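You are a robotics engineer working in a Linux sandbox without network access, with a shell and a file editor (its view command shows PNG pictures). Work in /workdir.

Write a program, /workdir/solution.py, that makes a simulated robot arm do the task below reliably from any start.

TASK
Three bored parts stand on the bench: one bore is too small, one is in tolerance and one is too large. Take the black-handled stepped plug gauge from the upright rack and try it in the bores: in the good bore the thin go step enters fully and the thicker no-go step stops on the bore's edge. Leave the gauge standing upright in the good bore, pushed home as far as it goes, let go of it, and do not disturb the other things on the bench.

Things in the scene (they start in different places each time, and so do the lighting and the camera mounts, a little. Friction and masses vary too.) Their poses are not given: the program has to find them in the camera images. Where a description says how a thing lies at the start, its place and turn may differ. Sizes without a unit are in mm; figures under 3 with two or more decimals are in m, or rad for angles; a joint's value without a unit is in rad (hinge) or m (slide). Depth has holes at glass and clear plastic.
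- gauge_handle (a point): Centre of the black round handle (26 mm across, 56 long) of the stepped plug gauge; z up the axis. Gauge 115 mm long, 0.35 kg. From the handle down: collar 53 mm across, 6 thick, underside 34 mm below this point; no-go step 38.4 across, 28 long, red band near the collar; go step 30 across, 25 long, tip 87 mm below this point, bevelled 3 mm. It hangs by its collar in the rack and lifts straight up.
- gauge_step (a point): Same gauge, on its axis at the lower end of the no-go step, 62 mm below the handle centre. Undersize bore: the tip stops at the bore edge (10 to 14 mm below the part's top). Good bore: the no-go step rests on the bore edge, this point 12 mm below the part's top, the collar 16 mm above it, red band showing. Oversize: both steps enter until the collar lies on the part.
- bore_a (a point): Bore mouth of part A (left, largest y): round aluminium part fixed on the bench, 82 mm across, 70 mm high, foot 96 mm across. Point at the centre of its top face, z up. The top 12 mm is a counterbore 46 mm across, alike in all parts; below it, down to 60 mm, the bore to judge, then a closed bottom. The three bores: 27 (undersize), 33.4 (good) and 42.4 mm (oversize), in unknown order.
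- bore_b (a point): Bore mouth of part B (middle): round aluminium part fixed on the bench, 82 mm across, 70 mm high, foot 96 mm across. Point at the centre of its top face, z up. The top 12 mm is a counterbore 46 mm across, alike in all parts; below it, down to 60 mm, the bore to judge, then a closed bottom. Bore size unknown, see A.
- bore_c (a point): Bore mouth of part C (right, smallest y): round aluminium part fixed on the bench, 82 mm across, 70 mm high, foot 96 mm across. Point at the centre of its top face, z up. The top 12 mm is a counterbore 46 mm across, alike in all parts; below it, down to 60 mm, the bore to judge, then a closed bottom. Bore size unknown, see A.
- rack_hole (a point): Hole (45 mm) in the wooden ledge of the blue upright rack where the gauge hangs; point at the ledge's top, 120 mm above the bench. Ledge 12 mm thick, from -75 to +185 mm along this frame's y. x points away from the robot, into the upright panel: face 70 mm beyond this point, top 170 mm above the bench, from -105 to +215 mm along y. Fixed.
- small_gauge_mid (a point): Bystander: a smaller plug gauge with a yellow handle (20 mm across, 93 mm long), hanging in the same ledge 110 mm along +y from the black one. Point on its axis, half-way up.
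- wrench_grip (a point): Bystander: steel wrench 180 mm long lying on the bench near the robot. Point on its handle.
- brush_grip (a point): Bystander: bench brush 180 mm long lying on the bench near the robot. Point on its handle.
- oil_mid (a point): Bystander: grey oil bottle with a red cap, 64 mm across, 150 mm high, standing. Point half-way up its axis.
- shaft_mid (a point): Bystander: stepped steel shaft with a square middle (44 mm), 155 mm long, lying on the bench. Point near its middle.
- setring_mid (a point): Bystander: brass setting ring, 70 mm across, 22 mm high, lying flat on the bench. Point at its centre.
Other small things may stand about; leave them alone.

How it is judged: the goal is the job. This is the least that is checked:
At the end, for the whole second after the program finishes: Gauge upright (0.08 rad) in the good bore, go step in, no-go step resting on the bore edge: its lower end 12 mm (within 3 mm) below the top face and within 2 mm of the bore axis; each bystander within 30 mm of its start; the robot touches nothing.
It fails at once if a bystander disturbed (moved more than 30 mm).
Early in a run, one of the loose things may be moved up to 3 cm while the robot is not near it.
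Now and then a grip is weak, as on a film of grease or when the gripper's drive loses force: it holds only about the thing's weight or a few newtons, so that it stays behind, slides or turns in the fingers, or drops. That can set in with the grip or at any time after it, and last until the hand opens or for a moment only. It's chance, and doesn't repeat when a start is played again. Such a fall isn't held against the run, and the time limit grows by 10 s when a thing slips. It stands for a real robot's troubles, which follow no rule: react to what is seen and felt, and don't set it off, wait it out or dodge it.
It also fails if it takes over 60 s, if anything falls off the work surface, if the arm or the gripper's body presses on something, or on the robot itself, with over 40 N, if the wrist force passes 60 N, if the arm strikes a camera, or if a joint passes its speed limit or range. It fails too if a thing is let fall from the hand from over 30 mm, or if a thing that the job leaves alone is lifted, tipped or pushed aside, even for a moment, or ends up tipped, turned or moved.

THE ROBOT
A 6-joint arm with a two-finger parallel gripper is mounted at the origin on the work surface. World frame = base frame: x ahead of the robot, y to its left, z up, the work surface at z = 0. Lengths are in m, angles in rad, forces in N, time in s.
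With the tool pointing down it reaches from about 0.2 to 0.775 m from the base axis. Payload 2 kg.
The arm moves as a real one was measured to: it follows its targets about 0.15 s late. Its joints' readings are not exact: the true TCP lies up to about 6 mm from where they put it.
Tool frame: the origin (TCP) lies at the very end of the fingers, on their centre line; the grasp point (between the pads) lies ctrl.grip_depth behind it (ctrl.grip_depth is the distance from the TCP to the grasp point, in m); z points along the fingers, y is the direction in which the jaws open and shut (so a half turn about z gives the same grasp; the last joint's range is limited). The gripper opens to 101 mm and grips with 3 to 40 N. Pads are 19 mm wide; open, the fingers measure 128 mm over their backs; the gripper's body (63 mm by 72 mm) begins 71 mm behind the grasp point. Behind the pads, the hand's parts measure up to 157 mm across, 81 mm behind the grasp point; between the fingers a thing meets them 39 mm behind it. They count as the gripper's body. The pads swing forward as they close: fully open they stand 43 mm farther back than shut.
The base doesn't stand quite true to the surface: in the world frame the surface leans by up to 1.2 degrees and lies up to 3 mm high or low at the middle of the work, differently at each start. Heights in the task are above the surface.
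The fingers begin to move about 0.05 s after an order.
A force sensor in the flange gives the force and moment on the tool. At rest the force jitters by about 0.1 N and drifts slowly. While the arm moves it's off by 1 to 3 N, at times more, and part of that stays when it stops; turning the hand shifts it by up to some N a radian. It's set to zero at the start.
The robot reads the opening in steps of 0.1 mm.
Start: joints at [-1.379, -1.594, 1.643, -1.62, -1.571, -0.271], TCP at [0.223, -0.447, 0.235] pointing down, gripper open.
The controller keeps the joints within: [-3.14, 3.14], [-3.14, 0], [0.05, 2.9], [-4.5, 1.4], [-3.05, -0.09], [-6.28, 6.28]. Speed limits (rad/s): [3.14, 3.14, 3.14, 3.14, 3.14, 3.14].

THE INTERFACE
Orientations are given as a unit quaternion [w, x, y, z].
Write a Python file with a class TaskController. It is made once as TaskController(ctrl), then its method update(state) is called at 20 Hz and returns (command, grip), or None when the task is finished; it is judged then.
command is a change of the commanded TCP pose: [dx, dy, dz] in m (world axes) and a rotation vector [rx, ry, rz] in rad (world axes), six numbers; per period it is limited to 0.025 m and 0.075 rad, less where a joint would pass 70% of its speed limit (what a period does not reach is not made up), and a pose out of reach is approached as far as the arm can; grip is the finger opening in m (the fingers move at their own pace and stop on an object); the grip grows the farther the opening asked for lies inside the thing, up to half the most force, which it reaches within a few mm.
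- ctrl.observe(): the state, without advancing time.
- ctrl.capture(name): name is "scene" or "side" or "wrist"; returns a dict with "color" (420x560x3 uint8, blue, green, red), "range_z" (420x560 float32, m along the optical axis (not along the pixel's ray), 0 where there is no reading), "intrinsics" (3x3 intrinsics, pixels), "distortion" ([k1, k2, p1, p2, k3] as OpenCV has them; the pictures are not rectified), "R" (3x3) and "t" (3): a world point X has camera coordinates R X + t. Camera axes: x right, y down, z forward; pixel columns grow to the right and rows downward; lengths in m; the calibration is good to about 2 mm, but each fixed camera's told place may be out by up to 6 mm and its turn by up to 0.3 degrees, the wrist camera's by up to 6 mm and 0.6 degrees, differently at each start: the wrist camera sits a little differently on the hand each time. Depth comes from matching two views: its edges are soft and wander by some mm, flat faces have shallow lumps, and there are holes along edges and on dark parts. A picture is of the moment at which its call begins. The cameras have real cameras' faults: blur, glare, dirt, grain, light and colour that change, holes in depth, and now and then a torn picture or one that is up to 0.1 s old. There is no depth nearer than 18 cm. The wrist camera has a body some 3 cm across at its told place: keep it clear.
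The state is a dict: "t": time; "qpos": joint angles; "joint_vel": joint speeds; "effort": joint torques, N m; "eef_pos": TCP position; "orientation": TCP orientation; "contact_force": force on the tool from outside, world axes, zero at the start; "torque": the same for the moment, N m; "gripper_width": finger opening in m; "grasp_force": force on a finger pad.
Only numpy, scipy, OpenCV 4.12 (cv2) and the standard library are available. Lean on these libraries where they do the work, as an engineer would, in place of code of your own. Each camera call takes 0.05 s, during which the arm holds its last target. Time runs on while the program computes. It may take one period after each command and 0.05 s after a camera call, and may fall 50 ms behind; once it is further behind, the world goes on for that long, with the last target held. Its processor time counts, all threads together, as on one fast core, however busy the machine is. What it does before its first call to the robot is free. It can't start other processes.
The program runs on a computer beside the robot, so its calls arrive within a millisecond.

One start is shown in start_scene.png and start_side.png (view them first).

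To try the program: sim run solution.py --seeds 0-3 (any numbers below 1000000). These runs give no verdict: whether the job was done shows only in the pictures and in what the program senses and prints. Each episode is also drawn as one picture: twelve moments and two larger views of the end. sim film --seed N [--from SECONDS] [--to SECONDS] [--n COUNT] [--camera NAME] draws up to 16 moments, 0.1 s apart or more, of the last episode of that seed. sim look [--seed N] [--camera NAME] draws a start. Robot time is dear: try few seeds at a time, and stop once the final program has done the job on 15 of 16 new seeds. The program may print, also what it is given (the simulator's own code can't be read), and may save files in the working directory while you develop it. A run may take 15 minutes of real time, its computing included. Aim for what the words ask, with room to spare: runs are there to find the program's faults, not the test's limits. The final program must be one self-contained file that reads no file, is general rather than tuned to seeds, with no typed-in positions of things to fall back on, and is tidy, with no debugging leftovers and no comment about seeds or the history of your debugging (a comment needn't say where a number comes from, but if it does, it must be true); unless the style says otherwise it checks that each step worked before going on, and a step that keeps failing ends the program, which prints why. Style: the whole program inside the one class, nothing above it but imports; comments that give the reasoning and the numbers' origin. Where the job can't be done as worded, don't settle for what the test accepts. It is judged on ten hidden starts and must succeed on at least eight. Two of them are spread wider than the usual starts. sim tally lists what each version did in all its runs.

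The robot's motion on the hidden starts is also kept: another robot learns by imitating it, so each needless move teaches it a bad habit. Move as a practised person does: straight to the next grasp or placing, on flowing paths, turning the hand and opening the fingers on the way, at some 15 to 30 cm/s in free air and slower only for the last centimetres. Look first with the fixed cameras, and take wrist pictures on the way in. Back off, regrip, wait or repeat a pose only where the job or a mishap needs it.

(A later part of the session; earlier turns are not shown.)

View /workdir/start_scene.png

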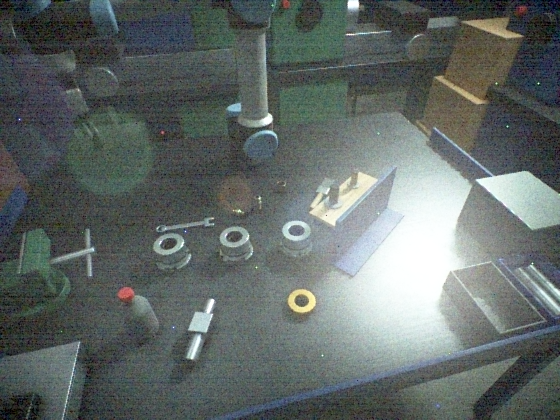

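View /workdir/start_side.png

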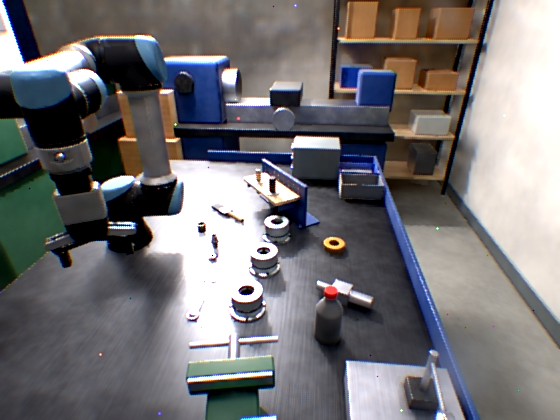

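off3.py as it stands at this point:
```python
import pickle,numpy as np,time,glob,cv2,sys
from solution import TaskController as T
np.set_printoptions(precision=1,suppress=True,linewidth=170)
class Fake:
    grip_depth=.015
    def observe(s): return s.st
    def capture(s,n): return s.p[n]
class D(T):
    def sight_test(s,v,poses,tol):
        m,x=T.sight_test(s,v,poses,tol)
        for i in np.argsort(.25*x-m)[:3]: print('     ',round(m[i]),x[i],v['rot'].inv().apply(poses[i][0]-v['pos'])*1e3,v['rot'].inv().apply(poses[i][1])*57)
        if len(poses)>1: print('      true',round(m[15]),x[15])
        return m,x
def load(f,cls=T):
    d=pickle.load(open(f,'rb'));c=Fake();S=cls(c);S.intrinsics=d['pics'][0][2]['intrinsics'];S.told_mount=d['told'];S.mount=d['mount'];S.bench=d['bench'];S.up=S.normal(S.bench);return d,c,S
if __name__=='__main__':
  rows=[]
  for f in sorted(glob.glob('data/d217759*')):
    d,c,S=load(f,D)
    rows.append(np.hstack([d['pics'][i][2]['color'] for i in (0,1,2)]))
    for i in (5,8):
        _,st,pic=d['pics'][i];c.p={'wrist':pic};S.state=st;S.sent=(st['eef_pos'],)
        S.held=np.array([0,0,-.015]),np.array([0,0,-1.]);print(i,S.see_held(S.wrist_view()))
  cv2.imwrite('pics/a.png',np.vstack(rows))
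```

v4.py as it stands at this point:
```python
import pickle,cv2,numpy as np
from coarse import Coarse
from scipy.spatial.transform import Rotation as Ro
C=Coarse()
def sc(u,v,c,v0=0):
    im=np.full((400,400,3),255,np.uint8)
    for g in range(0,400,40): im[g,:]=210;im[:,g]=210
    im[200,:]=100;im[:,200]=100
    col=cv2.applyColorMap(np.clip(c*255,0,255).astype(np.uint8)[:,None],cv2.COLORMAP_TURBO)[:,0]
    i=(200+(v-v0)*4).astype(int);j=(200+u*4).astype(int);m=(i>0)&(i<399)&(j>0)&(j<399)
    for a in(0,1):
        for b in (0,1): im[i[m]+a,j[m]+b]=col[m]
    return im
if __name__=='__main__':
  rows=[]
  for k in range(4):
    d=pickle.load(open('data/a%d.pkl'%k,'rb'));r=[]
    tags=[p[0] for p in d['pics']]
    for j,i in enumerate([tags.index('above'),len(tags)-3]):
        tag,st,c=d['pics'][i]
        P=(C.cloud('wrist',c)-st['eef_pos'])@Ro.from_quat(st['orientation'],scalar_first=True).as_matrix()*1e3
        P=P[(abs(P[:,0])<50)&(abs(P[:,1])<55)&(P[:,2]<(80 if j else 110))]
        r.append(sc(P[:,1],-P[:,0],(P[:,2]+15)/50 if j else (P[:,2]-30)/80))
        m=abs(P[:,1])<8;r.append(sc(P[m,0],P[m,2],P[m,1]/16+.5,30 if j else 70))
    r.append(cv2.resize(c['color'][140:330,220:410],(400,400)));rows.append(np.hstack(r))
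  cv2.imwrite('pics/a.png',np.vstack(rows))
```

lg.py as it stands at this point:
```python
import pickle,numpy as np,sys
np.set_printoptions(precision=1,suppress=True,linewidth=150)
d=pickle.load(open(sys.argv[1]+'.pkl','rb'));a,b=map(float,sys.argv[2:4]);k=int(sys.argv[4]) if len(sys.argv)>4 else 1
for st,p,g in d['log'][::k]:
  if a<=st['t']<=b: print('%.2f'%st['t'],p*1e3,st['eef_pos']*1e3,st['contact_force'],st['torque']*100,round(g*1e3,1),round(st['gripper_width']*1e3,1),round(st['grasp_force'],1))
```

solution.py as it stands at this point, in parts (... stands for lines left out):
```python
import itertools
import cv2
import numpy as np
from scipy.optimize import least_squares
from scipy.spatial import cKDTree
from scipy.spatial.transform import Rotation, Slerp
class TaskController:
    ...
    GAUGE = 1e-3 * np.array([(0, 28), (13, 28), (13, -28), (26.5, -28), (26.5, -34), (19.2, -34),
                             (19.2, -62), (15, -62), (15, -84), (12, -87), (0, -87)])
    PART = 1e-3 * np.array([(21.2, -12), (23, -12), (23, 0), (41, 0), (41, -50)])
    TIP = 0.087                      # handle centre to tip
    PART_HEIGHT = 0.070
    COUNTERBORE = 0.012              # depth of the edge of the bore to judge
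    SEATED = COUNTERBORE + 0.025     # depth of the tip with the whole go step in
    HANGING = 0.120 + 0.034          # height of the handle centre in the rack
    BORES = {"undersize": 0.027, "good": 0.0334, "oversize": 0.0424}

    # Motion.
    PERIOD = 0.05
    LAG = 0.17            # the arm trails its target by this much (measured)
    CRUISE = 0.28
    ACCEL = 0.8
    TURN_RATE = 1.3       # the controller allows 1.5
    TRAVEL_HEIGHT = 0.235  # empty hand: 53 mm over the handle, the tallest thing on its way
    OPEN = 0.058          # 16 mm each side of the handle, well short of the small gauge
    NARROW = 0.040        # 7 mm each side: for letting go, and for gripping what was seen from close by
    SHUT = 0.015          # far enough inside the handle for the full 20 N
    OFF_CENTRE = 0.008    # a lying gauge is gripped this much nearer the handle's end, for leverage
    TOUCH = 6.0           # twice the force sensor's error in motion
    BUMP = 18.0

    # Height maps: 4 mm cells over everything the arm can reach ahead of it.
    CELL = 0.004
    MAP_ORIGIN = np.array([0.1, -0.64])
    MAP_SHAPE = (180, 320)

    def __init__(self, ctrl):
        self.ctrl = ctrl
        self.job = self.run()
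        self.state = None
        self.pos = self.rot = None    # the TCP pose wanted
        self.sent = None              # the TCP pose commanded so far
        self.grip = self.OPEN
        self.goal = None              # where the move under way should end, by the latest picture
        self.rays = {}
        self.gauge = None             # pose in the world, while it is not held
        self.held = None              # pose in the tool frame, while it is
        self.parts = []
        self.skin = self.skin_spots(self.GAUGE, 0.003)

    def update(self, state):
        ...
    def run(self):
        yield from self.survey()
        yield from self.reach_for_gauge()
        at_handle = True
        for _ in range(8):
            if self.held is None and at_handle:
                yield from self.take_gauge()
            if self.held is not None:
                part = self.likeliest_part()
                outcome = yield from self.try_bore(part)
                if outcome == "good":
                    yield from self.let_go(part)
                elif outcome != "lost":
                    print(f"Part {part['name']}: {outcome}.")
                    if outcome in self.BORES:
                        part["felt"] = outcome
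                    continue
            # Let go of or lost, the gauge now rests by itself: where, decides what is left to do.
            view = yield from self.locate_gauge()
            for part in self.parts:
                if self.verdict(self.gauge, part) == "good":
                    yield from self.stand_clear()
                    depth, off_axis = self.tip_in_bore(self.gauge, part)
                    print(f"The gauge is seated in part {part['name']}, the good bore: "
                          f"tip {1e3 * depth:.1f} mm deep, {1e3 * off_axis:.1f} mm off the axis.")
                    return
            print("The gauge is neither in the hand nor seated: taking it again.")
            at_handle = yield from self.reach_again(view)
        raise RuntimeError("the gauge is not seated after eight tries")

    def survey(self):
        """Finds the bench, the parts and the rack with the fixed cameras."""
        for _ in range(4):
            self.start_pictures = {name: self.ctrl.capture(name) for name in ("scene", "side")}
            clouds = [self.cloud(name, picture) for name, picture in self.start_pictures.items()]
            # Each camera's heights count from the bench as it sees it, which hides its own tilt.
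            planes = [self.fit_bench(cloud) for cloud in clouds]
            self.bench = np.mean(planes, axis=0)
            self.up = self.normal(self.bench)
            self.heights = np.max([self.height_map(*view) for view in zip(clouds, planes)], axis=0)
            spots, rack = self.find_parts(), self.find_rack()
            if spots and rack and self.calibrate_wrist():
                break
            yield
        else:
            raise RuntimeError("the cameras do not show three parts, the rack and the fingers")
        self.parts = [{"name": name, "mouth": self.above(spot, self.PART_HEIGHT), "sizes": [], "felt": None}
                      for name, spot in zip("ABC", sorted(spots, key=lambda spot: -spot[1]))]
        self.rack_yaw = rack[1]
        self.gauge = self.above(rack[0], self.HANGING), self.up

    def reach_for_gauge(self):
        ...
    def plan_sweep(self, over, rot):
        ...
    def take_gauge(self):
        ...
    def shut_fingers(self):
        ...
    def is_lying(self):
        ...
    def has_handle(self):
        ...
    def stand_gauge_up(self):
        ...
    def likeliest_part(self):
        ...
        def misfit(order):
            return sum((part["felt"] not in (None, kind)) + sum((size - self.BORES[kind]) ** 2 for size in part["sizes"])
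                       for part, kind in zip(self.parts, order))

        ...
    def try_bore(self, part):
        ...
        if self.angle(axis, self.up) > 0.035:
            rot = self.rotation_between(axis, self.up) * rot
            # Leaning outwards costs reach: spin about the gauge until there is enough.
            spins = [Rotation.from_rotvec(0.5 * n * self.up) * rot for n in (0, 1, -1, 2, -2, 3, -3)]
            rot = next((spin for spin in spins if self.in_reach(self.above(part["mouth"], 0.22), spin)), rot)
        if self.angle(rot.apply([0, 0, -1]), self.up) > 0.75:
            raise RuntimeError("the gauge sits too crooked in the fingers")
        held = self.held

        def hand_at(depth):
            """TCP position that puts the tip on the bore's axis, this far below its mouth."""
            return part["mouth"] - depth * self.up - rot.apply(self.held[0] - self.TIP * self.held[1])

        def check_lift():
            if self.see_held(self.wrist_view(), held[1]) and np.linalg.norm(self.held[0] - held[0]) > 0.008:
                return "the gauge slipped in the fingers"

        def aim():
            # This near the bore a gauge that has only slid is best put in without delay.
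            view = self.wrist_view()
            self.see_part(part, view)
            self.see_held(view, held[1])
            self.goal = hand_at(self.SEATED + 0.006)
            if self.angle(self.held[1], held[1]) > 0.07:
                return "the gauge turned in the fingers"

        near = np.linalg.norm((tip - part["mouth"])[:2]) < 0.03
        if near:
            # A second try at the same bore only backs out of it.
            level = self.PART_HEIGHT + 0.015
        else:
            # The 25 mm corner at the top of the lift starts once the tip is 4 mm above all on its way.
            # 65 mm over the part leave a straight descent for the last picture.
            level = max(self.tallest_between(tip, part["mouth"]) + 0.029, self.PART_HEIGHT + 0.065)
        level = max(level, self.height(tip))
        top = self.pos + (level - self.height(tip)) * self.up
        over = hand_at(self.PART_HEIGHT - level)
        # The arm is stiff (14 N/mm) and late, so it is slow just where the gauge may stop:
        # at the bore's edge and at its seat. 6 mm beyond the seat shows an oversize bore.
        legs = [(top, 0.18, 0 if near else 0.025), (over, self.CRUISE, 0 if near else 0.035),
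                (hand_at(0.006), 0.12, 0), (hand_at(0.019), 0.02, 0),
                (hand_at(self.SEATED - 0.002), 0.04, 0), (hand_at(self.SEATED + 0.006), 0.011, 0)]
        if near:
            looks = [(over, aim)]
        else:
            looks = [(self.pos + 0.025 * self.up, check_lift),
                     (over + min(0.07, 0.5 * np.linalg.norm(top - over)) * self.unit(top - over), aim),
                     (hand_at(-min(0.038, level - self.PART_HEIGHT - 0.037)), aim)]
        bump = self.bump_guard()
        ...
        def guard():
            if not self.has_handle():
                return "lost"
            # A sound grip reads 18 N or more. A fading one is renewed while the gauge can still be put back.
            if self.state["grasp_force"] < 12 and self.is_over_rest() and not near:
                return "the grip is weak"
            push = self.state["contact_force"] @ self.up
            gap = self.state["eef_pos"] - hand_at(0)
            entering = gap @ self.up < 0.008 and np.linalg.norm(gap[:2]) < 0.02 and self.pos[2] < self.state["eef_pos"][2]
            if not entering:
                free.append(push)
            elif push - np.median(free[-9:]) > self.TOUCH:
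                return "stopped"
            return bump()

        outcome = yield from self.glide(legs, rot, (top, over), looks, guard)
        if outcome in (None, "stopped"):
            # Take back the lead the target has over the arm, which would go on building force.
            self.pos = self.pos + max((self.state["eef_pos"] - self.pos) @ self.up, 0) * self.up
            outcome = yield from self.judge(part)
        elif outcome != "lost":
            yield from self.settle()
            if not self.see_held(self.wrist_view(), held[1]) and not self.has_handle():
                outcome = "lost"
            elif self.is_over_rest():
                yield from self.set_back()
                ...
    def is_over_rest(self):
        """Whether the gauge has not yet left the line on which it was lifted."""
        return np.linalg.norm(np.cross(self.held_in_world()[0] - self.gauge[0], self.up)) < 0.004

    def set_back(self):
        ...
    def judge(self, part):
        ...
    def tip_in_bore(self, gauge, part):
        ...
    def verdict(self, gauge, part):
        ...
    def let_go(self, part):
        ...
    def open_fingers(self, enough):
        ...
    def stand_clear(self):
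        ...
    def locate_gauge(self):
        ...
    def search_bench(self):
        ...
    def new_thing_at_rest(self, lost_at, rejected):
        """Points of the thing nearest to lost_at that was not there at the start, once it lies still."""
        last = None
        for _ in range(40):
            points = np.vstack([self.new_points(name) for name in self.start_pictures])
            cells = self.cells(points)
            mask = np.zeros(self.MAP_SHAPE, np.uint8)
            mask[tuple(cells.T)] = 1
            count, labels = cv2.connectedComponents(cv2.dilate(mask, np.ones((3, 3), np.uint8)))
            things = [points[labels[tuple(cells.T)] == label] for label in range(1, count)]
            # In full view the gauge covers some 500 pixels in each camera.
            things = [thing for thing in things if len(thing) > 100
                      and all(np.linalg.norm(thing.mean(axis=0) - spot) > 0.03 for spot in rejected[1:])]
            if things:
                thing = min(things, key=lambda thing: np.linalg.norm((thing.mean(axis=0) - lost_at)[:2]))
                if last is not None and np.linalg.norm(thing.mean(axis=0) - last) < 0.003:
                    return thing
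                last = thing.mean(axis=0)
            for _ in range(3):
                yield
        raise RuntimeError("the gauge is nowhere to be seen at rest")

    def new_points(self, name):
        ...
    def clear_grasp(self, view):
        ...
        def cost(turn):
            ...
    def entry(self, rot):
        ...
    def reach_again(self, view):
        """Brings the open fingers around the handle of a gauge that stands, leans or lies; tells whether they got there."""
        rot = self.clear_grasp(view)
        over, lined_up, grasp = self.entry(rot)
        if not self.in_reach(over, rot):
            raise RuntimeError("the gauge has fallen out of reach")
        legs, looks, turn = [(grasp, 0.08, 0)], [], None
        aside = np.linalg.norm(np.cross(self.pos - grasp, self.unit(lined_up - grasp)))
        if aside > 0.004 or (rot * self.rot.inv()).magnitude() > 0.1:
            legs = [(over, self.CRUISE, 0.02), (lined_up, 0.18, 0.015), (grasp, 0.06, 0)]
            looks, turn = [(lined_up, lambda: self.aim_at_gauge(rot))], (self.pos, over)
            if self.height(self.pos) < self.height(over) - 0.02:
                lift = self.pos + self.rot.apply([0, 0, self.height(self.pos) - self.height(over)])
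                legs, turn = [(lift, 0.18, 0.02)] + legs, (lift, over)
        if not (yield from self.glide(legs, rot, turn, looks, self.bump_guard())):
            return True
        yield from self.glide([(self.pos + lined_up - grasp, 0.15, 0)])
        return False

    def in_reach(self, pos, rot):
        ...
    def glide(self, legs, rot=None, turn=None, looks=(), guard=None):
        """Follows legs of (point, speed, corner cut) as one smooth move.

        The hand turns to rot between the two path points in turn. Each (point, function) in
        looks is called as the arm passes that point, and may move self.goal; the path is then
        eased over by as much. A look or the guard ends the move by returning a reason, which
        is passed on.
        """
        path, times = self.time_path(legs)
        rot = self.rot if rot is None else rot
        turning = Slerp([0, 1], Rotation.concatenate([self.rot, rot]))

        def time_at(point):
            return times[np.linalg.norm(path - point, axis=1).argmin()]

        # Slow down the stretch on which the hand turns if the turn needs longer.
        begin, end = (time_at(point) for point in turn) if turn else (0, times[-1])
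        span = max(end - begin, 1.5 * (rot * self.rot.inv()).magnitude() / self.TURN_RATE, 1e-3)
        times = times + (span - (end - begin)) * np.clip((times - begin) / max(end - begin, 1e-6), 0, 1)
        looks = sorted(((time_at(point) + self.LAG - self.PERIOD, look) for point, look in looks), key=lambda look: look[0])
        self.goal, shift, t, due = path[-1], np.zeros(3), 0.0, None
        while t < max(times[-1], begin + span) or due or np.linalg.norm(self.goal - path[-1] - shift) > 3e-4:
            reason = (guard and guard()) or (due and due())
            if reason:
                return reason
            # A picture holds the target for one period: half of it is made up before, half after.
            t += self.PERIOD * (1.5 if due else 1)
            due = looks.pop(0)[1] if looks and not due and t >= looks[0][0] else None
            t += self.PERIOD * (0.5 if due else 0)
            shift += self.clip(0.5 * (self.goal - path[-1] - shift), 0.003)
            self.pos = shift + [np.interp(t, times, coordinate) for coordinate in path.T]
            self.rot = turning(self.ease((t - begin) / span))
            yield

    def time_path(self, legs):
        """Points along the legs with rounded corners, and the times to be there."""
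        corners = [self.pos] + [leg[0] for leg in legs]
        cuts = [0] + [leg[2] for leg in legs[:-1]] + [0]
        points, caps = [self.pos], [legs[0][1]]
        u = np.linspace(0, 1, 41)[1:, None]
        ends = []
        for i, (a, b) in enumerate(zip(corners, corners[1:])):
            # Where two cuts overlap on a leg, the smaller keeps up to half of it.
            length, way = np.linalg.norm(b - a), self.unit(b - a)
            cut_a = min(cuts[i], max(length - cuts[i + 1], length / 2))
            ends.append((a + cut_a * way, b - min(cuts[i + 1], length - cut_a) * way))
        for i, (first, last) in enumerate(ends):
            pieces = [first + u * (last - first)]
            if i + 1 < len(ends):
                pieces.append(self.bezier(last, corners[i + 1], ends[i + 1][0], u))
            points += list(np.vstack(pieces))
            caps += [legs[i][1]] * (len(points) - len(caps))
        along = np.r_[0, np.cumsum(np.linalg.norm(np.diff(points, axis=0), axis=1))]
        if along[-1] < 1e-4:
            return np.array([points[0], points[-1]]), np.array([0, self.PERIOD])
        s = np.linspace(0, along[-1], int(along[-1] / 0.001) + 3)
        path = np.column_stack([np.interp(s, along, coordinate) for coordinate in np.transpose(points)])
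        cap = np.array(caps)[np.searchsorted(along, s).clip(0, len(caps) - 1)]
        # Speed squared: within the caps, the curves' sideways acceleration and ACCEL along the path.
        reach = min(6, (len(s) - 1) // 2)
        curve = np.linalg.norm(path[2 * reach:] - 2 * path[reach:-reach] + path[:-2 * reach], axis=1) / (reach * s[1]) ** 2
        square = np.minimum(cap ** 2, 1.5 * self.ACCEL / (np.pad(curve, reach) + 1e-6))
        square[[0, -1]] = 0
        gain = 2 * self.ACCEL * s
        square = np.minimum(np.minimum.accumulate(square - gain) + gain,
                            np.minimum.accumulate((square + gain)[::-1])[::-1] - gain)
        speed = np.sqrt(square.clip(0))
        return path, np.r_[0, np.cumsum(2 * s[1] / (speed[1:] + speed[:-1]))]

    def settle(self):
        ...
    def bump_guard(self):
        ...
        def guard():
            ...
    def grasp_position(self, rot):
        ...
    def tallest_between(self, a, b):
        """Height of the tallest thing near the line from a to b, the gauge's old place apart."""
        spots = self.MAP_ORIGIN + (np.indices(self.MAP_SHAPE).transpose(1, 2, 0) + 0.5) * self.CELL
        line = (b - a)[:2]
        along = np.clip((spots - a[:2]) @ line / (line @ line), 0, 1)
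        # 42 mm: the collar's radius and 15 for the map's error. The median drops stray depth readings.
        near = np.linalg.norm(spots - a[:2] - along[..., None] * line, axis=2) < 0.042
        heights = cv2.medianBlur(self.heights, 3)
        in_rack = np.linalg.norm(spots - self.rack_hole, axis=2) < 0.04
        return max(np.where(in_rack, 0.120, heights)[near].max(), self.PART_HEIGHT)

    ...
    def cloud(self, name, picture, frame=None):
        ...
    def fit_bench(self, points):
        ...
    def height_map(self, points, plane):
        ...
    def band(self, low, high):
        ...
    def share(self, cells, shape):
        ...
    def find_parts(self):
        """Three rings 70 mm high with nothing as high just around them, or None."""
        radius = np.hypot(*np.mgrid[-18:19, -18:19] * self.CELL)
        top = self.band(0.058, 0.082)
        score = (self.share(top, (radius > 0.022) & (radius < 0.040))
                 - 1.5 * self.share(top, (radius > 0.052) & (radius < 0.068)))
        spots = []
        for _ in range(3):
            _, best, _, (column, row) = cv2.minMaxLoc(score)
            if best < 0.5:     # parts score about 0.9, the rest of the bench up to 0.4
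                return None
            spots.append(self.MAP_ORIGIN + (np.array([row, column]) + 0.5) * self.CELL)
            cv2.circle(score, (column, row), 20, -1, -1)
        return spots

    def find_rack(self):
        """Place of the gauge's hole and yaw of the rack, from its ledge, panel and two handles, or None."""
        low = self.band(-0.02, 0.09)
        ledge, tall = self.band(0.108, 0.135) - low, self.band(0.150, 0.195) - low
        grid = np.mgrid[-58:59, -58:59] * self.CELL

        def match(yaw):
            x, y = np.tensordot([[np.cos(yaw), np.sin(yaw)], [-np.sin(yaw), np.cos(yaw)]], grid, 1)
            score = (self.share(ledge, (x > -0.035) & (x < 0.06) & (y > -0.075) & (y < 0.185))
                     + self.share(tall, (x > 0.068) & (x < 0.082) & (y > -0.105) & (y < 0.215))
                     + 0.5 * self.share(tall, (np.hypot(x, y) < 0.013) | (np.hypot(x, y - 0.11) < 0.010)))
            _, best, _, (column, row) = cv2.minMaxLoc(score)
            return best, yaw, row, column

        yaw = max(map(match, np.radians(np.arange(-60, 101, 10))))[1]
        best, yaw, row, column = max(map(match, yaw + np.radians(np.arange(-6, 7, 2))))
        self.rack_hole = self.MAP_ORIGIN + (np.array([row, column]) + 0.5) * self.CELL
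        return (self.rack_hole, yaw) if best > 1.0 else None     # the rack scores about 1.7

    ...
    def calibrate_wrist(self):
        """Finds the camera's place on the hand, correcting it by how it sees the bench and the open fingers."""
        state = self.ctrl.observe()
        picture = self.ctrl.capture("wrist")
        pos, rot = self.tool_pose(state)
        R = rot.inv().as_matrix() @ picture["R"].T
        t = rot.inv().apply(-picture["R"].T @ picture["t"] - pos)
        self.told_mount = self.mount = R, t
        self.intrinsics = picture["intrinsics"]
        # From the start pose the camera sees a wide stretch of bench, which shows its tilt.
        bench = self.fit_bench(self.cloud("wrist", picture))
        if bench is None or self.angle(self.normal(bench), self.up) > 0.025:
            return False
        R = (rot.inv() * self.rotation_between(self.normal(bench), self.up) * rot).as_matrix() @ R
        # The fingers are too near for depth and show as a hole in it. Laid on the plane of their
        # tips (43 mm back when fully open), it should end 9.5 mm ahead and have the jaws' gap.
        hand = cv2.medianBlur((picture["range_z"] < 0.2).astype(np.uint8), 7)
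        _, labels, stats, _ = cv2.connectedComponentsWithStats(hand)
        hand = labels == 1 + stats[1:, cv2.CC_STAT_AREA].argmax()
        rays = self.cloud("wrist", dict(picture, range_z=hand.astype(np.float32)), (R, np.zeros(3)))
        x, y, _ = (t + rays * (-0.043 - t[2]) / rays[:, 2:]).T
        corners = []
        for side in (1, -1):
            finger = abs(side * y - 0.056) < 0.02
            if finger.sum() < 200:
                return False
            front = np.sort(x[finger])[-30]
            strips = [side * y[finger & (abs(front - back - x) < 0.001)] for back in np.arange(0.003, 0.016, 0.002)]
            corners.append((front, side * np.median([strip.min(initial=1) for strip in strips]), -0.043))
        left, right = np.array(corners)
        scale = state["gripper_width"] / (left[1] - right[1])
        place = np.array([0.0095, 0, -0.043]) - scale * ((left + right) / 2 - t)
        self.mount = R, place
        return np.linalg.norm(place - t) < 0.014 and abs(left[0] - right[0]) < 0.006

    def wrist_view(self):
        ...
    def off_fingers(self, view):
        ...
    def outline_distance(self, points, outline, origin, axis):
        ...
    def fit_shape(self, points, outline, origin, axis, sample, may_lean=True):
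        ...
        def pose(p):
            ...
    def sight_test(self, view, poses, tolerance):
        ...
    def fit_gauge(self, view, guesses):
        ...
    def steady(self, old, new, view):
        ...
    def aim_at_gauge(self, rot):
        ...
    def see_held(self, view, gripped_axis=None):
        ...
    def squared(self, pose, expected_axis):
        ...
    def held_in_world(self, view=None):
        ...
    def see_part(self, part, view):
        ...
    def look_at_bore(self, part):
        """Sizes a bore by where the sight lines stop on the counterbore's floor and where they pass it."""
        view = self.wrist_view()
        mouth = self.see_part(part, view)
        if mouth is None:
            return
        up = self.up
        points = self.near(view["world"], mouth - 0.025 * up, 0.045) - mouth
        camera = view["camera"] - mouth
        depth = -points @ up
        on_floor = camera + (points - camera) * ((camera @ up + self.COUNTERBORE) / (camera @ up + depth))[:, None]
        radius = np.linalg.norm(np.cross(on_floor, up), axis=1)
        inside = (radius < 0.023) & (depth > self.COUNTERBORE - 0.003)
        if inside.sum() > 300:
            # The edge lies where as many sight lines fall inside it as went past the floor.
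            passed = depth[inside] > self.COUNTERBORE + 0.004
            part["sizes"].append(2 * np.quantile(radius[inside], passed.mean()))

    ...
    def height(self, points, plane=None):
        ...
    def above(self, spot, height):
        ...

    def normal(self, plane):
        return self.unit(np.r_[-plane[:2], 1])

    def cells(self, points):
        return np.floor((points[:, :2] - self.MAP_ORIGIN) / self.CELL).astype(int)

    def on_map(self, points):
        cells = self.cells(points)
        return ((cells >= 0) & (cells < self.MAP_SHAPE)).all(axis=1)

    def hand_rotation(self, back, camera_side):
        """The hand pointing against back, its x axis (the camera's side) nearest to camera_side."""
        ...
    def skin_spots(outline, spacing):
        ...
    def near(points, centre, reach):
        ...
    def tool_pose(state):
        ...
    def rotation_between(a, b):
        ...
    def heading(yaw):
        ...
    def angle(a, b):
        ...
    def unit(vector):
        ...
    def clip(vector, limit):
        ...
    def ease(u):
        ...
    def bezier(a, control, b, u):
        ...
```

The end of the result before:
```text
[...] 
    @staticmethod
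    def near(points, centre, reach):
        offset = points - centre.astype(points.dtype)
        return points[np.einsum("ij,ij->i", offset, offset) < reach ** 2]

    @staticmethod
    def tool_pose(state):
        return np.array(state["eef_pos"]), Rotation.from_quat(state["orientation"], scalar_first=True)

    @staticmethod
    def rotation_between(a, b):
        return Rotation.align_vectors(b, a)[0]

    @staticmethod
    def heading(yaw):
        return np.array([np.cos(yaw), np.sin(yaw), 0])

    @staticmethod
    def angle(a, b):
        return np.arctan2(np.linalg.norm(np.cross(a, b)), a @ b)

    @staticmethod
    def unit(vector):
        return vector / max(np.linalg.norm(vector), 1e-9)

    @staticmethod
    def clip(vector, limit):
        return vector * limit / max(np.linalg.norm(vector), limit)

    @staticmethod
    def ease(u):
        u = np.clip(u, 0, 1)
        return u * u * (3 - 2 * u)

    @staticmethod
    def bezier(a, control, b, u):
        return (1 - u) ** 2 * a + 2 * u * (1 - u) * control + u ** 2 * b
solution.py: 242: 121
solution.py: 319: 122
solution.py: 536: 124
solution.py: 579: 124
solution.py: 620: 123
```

```bash
cd /workdir; python3 - <<'E'
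s=open('solution.py').read()
def between(a,b,new):
    global s
    i=s.index(a);j=s.index(b,i);s=s[:i]+new+s[j:]
def rep(a,b):
    global s
    assert a in s,a
    s=s.replace(a,b)
between("    PERIOD = 0.05","    # Height maps",'''    PERIOD = 0.05
    LAG = 0.17              # the arm trails its target by this much (measured)
    CRUISE = 0.28
    ACCEL = 0.8
    TURN_RATE = 1.3         # the controller allows 1.5
    TRAVEL_HEIGHT = 0.235   # empty hand: 53 mm over the handle, the tallest thing on its way
    OPEN = 0.058            # 16 mm each side of the handle, well short of the small gauge
    NARROW = 0.040          # 7 mm each side: for letting go, and for gripping what was seen from close by
    SHUT = 0.021            # gives the full grip, yet reopens past a dropped gauge's handle in one period
    OFF_CENTRE = 0.008      # a lying gauge is gripped this much nearer the handle's end, for leverage
    TOUCH = 6.0             # twice the force sensor's error in motion
    BUMP = 18.0             # well over the gauge's weight and that error, well under the 40 N allowed

''')
rep('''        self.rays = {}
        self.gauge = None             # pose in the world, while it is not held
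        self.held = None              # pose in the tool frame, while it is
        self.parts = []
''','''        self.gauge = None             # pose in the world, where it last rested
        self.held = None              # pose in the tool frame, while it is held
        self.parts = []
        self.bench = self.up = self.heights = self.start_pictures = None
        self.rack_hole = self.rack_yaw = None
        self.told_mount = self.mount = self.intrinsics = None    # wrist camera; mounts are (R, t) in the tool frame
        self.rays = {}
''')
rep('> 0.021\n','> self.SHUT + 0.0018\n')
between("            # Each camera's heights count","        self.parts = [{",'''            planes = [self.fit_bench(cloud) for cloud in clouds]
            if all(plane is not None for plane in planes):
                self.bench = np.mean(planes, axis=0)
                self.up = self.normal(self.bench)
                # Each camera's heights count from the bench as it sees it, which hides its own tilt.
                self.heights = np.max([self.height_map(*view) for view in zip(clouds, planes)], axis=0)
                spots, rack = self.find_parts(), self.find_rack()
                if spots and rack:
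                    break
            yield
        else:
            raise RuntimeError("the fixed cameras do not show the bench, three parts and the rack")
        # The told mount is only some mm out, which the pads' width and the gauge's play in the rack can bear.
        if not any(self.calibrate_wrist() for _ in range(3)):
            print("The fingers are not clearly seen: going by the wrist camera's told place.")
''')
rep('''        self.rack_yaw = rack[1]
        self.gauge = self.above(rack[0], self.HANGING), self.up''','''        self.rack_hole, self.rack_yaw = rack
        self.gauge = self.above(self.rack_hole, self.HANGING), self.up''')
rep('''        self.rack_hole = self.MAP_ORIGIN + (np.array([row, column]) + 0.5) * self.CELL
        return (self.rack_hole, yaw) if''','''        return (self.spot(row, column), yaw) if''')
rep("spots.append(self.MAP_ORIGIN + (np.array([row, column]) + 0.5) * self.CELL)","spots.append(self.spot(row, column))")
rep("spots = self.MAP_ORIGIN + (np.indices(self.MAP_SHAPE).transpose(1, 2, 0) + 0.5) * self.CELL","spots = self.spot(*np.indices(self.MAP_SHAPE))")
rep('''    def on_map(''','''    def spot(self, row, column):
        return self.MAP_ORIGIN + (np.stack([row, column], axis=-1) + 0.5) * self.CELL

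    def on_map(''')
rep('''        self.mount = R, place
        return np.linalg.norm(place - t) < 0.014 and abs(left[0] - right[0]) < 0.006
''','''        if abs(place - t).max() > 0.009 or abs(left[0] - right[0]) > 0.006:
            return False
        self.mount = R, place
        return True
''')
rep('''        def aim():
            # This near the bore a gauge that has only slid is best put in without delay.
            view = self.wrist_view()
            self.see_part(part, view)
''','''        def aim():
            # This near the bore a gauge that has only slid is best put in without delay.
            view = self.wrist_view()
            sightings.append(self.see_part(part, view) is not None)
''')
rep('''                return "the gauge turned in the fingers"
''','''                return "the gauge turned in the fingers"

        def last_aim():
            return aim() or (None if any(sightings) else "the bore was not seen")
''')
rep("        held = self.held\n","        held, sightings = self.held, []\n")
rep("looks = [(over, aim)]","looks = [(over, last_aim)]");rep("0.037)), aim)]","0.037)), last_aim)]")
rep('''            entering = gap @ self.up < 0.008 and np.linalg.norm(gap[:2]) < 0.02 and self.pos[2] < self.state["eef_pos"][2]
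            if not entering:
''','''            sinking = self.pos[2] < self.state["eef_pos"][2]
            # Until the tip is at the mouth, the readings only tell the sensor's offset and the weight.
            if not (sinking and gap @ self.up < 0.008 and np.linalg.norm(gap[:2]) < 0.02):
''')
rep('''        if outcome in (None, "stopped"):
            # Take back the lead the target has over the arm, which would go on building force.
            self.pos = self.pos + max((self.state["eef_pos"] - self.pos) @ self.up, 0) * self.up
''','''        # Take back the downward lead the target has over the arm, which would go on building force.
        self.pos = self.pos + max((self.state["eef_pos"] - self.pos) @ self.up, 0) * self.up
        if outcome in (None, "stopped"):
''')
rep('''        """Whether the gauge has not yet left the line on which it was lifted."""
        return np.linalg.norm(np.cross(self.held_in_world()[0] - self.gauge[0], self.up)) < 0.004
''','''        """Whether the gauge is still straight above a place where it can stand."""
        moved = self.held_in_world()[0] - self.gauge[0]
        return not self.is_lying() and np.linalg.norm(np.cross(moved, self.up)) < 0.004
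''')
rep('''            return sum((part["felt"] not in (None, kind)) + sum((size - self.BORES[kind]) ** 2 for size in part["sizes"])
                       for part, kind in zip(self.parts, order))
''','''            pairs = list(zip(self.parts, order))
            return (sum(part["felt"] not in (None, kind) for part, kind in pairs),
                    sum((size - self.BORES[kind]) ** 2 for part, kind in pairs for size in part["sizes"]))
''')
rep('"""Brings the open fingers around the handle of a gauge that stands, leans or lies; tells whether they got there."""','"""Brings the open fingers around the handle, however the gauge rests; tells whether they got there."""')
rep('''        looks = sorted(((time_at(point) + self.LAG - self.PERIOD, look) for point, look in looks), key=lambda look: look[0])
''','''        looks = [(time_at(point) + self.LAG - self.PERIOD, look) for point, look in looks]
        looks.sort(key=lambda look: look[0])
''')
rep('''        curve = np.linalg.norm(path[2 * reach:] - 2 * path[reach:-reach] + path[:-2 * reach], axis=1) / (reach * s[1]) ** 2
''','''        bend = path[2 * reach:] - 2 * path[reach:-reach] + path[:-2 * reach]
        curve = np.linalg.norm(bend, axis=1) / (reach * s[1]) ** 2
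''')
rep("        up = self.up\n        points = self.near","        up = self.up\n        points = self.near")
rep('''            # In full view the gauge covers some 500 pixels in each camera.
''','''            # The gauge gives 400 to 800 points (measured). A place is passed over after its second failure.
''')
rep("# Let go of or lost, the gauge now rests by itself: where, decides what is left to do.","# Let go of or lost, the gauge now rests by itself. Where it rests decides what is left to do.")
rep('''            # A sound grip reads 18 N or more.''','''            # A sound grip reads about 18 N.''')
open('solution.py','w').write(s)
E
awk 'length>120{print FNR}' solution.py; python3 -m py_compile solution.py; cat solution.py devtail.py > dev.py; sim run dev.py --seeds 25-26
```

```text
seed 25: ran (12.62 s, 0.27 s of it while the program computed)
  peaks (forces smoothed over 0.04 s; joint_speed as a share of its limit): {'wrist_N': 19.56, 'joint_speed': 0.24}
  printed:
     1.57 part C [ 386.3 -266.9   78.8] [ 388.9 -261.5   78.8] ang 6
     2.42 part B [525.6 -88.3  75.6] [526.5 -86.3  75.6] ang 13
     2.77 part A [545.1  68.6  74.4] [543.5  65.3  74.4] ang 6
     3.02 aim [529.3 170.5 157.7] [-0.7  0.5  2.3]
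     3.37 aim [529.8 172.8 158.1] [0.5 2.3 0.3]
     3.77 glide end None [529.6 172.7 143.1]
     4.62 held True [ -0.   -0.2 -14.4] [0. 0.] F [ 0.3 -0.1 -4.3] 18.4 fx 11.7 fz 1.7
     5.17 part A [545.   69.7  74.6] [545.6  65.6  74.2] ang 22
     5.17 held True [  0.3  -0.1 -14.2] [0. 0.] F [-1.4 -0.1 -3.3] 18.4 fx 11.8 fz 2.3
     5.62 part A [545.3  68.6  74.2] [545.3  68.6  74.2] ang 18
     5.62 held True [  0.2  -0.1 -14.3] [0. 0.] F [-0.2 -0.6 -2.9] 18.4 fx 11.6 fz 2.4
     5.97 glide end stopped [546.3  68.6 138.3]
     6.07 held True [  0.4   0.  -14.1] [0. 0.] F [ 1.4 -2.  -3.1] 19.0 fx 11.7 fz 0.1
     6.07 part A [545.   69.3  74. ] [545.   69.3  74. ] ang 21
     6.07 verdict None [ 0.5 -1.2 -5.4] collar [ 1.1 -1.  31.6] tilt 0.0
    Part A: the gauge caught on the way in.
     6.52 part A [545.   68.9  74.3] [545.   68.9  74. ] ang 20
     6.52 held True [  0.3  -0.1 -14.3] [0. 0.] F [-0.6  0.3 -1.8] 18.9 fx 11.7 fz 1.9
     6.72 glide end stopped [545.8  69.  137.3]
     6.82 held True [  1.1  -0.8 -14.4] [0. 0.] F [-5.7 -5.7 20.8] 22.9 fx 11.8 fz 2.3
     6.82 part A [544.9  69.3  74. ] [544.9  69.3  74. ] ang 21
     6.82 verdict None [ 0.8  0.1 -5.3] collar [ 1.3  0.3 31.7] tilt 0.1
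    Part A: the gauge caught on the way in.
     7.27 part A [544.8  69.   74.2] [544.8  69.   74. ] ang 20
     7.27 held True [  0.3  -0.6 -14.5] [0. 0.] F [ 0.6  0.  -1.3] 19.6 fx 11.8 fz 2.2
     7.47 glide end stopped [545.9  68.7 137.2]
     7.57 held True [  1.2  -0.7 -14.9] [0. 0.] F [-6.2 -4.7 19.6] 24.3 fx 11.8 fz 4.1
     7.57 part A [545.1  69.3  73.9] [545.1  69.3  73.9] ang 21
     7.57 verdict None [ 0.5 -0.2 -5.3] collar [ 1.  -0.  31.7] tilt 0.1
    Part A: the gauge caught on the way in.
     8.02 part A [545.   69.   74.1] [545.  69.  74.] ang 20
     8.02 held True [  1.   -0.5 -14.5] [0. 0.] F [ 0.  -0.1 -1.5] 19.9 fx 11.9 fz 1.7
     8.22 glide end stopped [545.5  68.3 137.1]
     8.32 held True [  0.4  -0.3 -14.8] [-2.5  1.5] F [-5.9 -4.5 19.2] 24.7 fx 11.7 fz 0.8
     8.32 part A [544.8  69.4  74. ] [544.8  69.4  73.9] ang 21
     8.32 verdict None [ 1.8  2.6 -5.6] collar [ 1.1  0.1 31.4] tilt 2.9
    Part A: the gauge caught on the way in.
     8.82 part A [545.1  69.1  74. ] [545.1  69.1  73.9] ang 22
     8.82 held True [ -0.2  -0.1 -14.6] [-2.5  1.5] F [ 1.1  0.5 -1.7] 20.2 fx 11.8 fz 2.2
     8.97 glide end stopped [545.9  68.8 137.8]
     9.07 held True [  0.9  -0.4 -14.6] [-2.5  1.5] F [-6.  -3.5 18.1] 24.6 fx 11.5 fz 0.9
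     9.07 part A [545.   69.4  73.9] [545.   69.4  73.9] ang 23
     9.07 verdict None [ 0.4  0.1 -5. ] collar [ 0.9  0.3 32. ] tilt 0.0
    Part A: the gauge caught on the way in.
     9.52 part A [545.3  68.6  74. ] [545.3  68.6  73.9] ang 22
     9.52 held True [  0.2  -0.2 -14.5] [-2.5  1.5] F [ 0.2  0.4 -1.6] 20.2 fx 11.9 fz 2.4
     9.72 glide end stopped [545.9  68.  137.2]
     9.82 held True [  1.    0.1 -15.1] [-2.5  1.5] F [-4.8 -4.1 17.3] 24.7 fx 11.6 fz 1.9
     9.82 part A [545.2  69.3  73.9] [545.2  69.3  73.9] ang 23
     9.82 verdict None [ 0.7 -0.8 -5.3] collar [ 1.3 -0.5 31.7] tilt 0.1
    Part A: the gauge caught on the way in.
    10.27 part A [545.3  69.1  74.1] [545.3  69.1  73.9] ang 22
    10.27 held True [  0.6  -0.1 -14.7] [-2.5  1.5] F [ 0.2  0.4 -1.4] 20.2 fx 11.8 fz 2.2
    10.47 glide end stopped [545.5  68.3 137. ]
    10.57 held True [  0.4  -0.3 -14.8] [-5.4  1.9] F [-5.8 -4.9 20. ] 25.6 fx 11.8 fz 2.1
    10.57 part A [545.1  69.4  73.8] [545.1  69.4  73.7] ang 23
    10.57 verdict None [ 3.1  2.3 -5.5] collar [ 1.4  0.4 31.5] tilt 2.9
    Part A: the gauge caught on the way in.
    11.07 part A [545.6  69.4  73.9] [545.6  69.4  73.7] ang 23
    11.07 held True [ -0.5   0.5 -14.6] [-5.4  1.9] F [ 0.1  0.2 -2. ] 20.6 fx 11.7 fz 3.0
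    11.22 glide end stopped [545.8  69.1 137.5]
    11.32 held True [  0.5  -0.2 -15. ] [-5.4  1.9] F [-4.9 -3.5 18.1] 25.0 fx 11.6 fz 1.4
    11.32 part A [545.4  69.6  73.7] [545.4  69.6  73.7] ang 25
    11.32 verdict None [ 0.3  0.  -4.7] collar [ 0.9  0.2 32.3] tilt 0.0
    Part A: the gauge caught on the way in.
    Stopped: the gauge is not seated after eight tries.
    data/d218643_28194 [('A', array([33.7]), None), ('B', array([26.9]), None), ('C', array([42.5]), None)] mount [-4.7 -2.3  0.5]
seed 26: ran (10.67 s, 0.23 s of it while the program computed)
  peaks (forces smoothed over 0.04 s; joint_speed as a share of its limit): {'wrist_N': 5.42, 'joint_speed': 0.24}
  printed:
     0.93 part C [ 442.  -394.3   75.4] [ 444.2 -389.2   75.4] ang 27
     2.83 part A [531.2 -71.4  72.5] [533.1 -65.7  72.4] ang 28
     3.08 aim [493.8 229.  154.8] [ 3.8 -1.   5.4]
     3.48 aim [492.1 226.2 154.3] [-1.6 -2.8 -0.4]
     3.88 glide end None [492.1 226.1 139.3]
     4.72 held True [  0.3  -0.5 -14.6] [0. 0.] F [-0.2  1.3 -6.3] 18.4 fx 11.2 fz 0.7
     6.22 part B [ 640.1 -154.7   72.8] [ 636.9 -146.5   72.8] ang 20
     6.22 held True [  0.3  -0.2 -14.5] [0. 0.] F [-0.3  1.6 -5.3] 18.5 fx 11.2 fz 0.6
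     6.72 part B [ 640.7 -155.2   72.8] [ 640.7 -155.2   73.2] ang 19
     6.72 held True [  0.1  -0.7 -14.6] [0. 0.] F [-0.5  0.9 -4.5] 18.5 fx 11.3 fz 0.1
     8.38 glide end stopped [ 640.9 -155.8  106.6]
     8.47 held True [ -0.   -0.5 -14.8] [0. 0.] F [-1.8  1.6  4.8] 19.3 fx 11.3 fz 0.2
     8.47 part B [ 641.  -155.1   72.1] [ 640.9 -155.1   72.1] ang 25
     8.47 verdict good [ -0.8  -0.4 -36.5] collar [-0.6 -0.2  0.5] tilt 0.1
     9.22 glide end None [ 641.1 -155.5  165.6]
     9.38 part B [ 640.9 -155.    72.6] [ 641.  -155.    72.5] ang 20
     9.38 verdict good [ -0.3  -0.3 -37.1] collar [-0.2 -0.1 -0.1] tilt 0.0
    The gauge is seated in part B, the good bore: tip 37.1 mm deep, 0.2 mm off the axis.
    data/d218643_28195 [('A', array([26.]), None), ('B', array([], dtype=float64), None), ('C', array([39.6]), None)] mount [-5.6 -0.3 -0.8]
seed 25 drawn, picture: /workdir/pics/film_39_25.png
seed 26 drawn, picture: /workdir/pics/film_39_26.png
2 run
```

View /workdir/pics/film_39_25.png

```bash
cd /workdir; cat > off5.py <<'E'
from off3 import *
d,c,S=load('data/d218643_28194.pkl');ims=[];print(len(d['pics']))
m=np.array([.545,.069,.074])
for i in (0,1,2,3,4,5,6,7):
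    _,st,pic=d['pics'][i];c.p={'wrist':pic};S.state=st;S.sent=(st['eef_pos'],);v=S.wrist_view()
    P=(v['world']-m)*1e3;P=P[(abs(P[:,:2])<100).all(1)&(P[:,2]<110)];P=P[np.argsort(P[:,2])]
    from v4 import sc
    im=sc(-P[:,1]/2,-P[:,0]/2,(P[:,2]+70)/170);cv2.circle(im,(200,200),53,(0,0,0));ims.append(np.vstack([im,cv2.resize(pic['color'],(400,300))]))
cv2.imwrite('pics/a.png',np.vstack([np.hstack(ims[:4]),np.hstack(ims[4:])]))
E
python3 off5.py; python3 lg.py data/d218643_28194 5.6 6.2
```

View /workdir/pics/a.png

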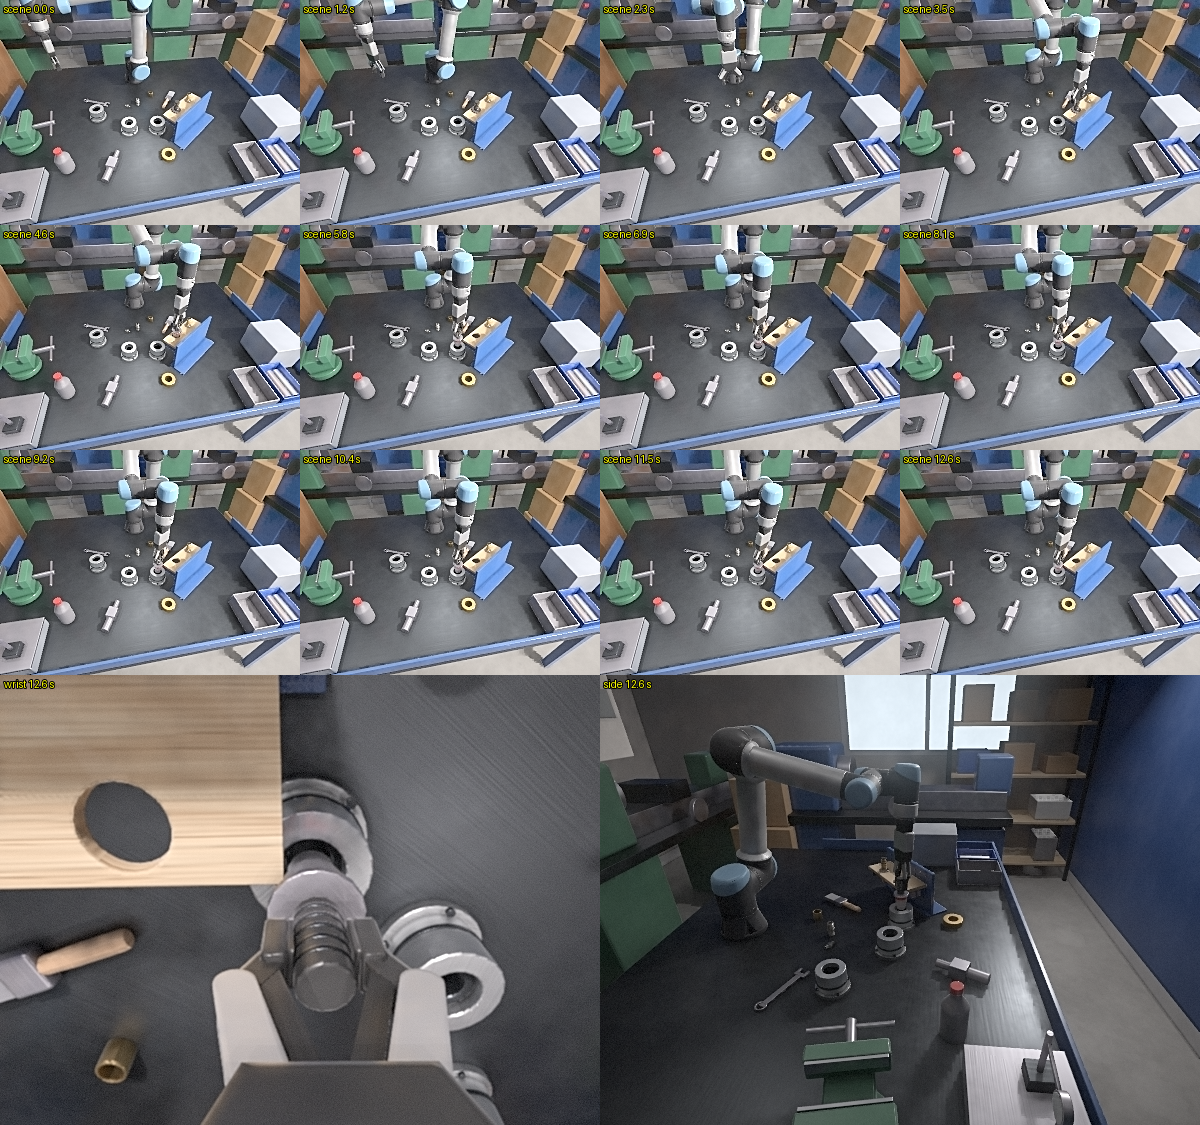

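```text
24
5.67 [546.5  68.  149.9] [546.7  66.1 172.6] [ 0.2 -0.2 -3.7] [-2.   3.4  0.7] 21.0 25.2 18.4
5.72 [546.4  68.3 144.8] [546.7  66.3 167.3] [-0.1 -0.7 -2.2] [-3.5 -9.9  0.2] 21.0 25.2 18.4
5.77 [546.3  68.5 141.6] [546.7  66.8 161.4] [ 0.4 -0.1 -2.5] [ 0.2 -5.9 -1. ] 21.0 25.2 18.4
5.82 [546.3  68.6 140.3] [546.5  67.4 155.3] [-0.6 -0.  -3.8] [ 1.7 -6.  -0.3] 21.0 25.2 18.4
5.87 [546.3  68.6 139.3] [546.3  67.8 150. ] [-0.6  0.8 -3.8] [ 0.8 -5.2  0.3] 21.0 25.2 18.4
5.92 [546.3  68.6 138.3] [546.1  68.2 145.8] [-0.4 -0.1 -3.7] [ 3.  -5.1  0.2] 21.0 25.2 18.4
5.97 [546.3  68.7 142.9] [546.   68.4 142.9] [-1.5 -1.3  4.4] [-44.8  59.2   4.2] 21.0 25.2 19.3
6.02 [546.3  68.7 143.9] [546.3  68.4 141.5] [ 1.4 -2.  -3.1] [-98.2 -53.    4. ] 21.0 25.2 19.0
6.12 [546.4  68.7 146.9] [545.8  68.4 141. ] [-1.  -1.5 -4. ] [-77.3  10.7   1.1] 21.0 25.2 18.9
6.17 [546.5  68.7 151.9] [545.9  68.4 141.9] [-0.2 -1.7 -3.9] [-72.2   4.1   2.4] 21.0 25.2 18.9
```

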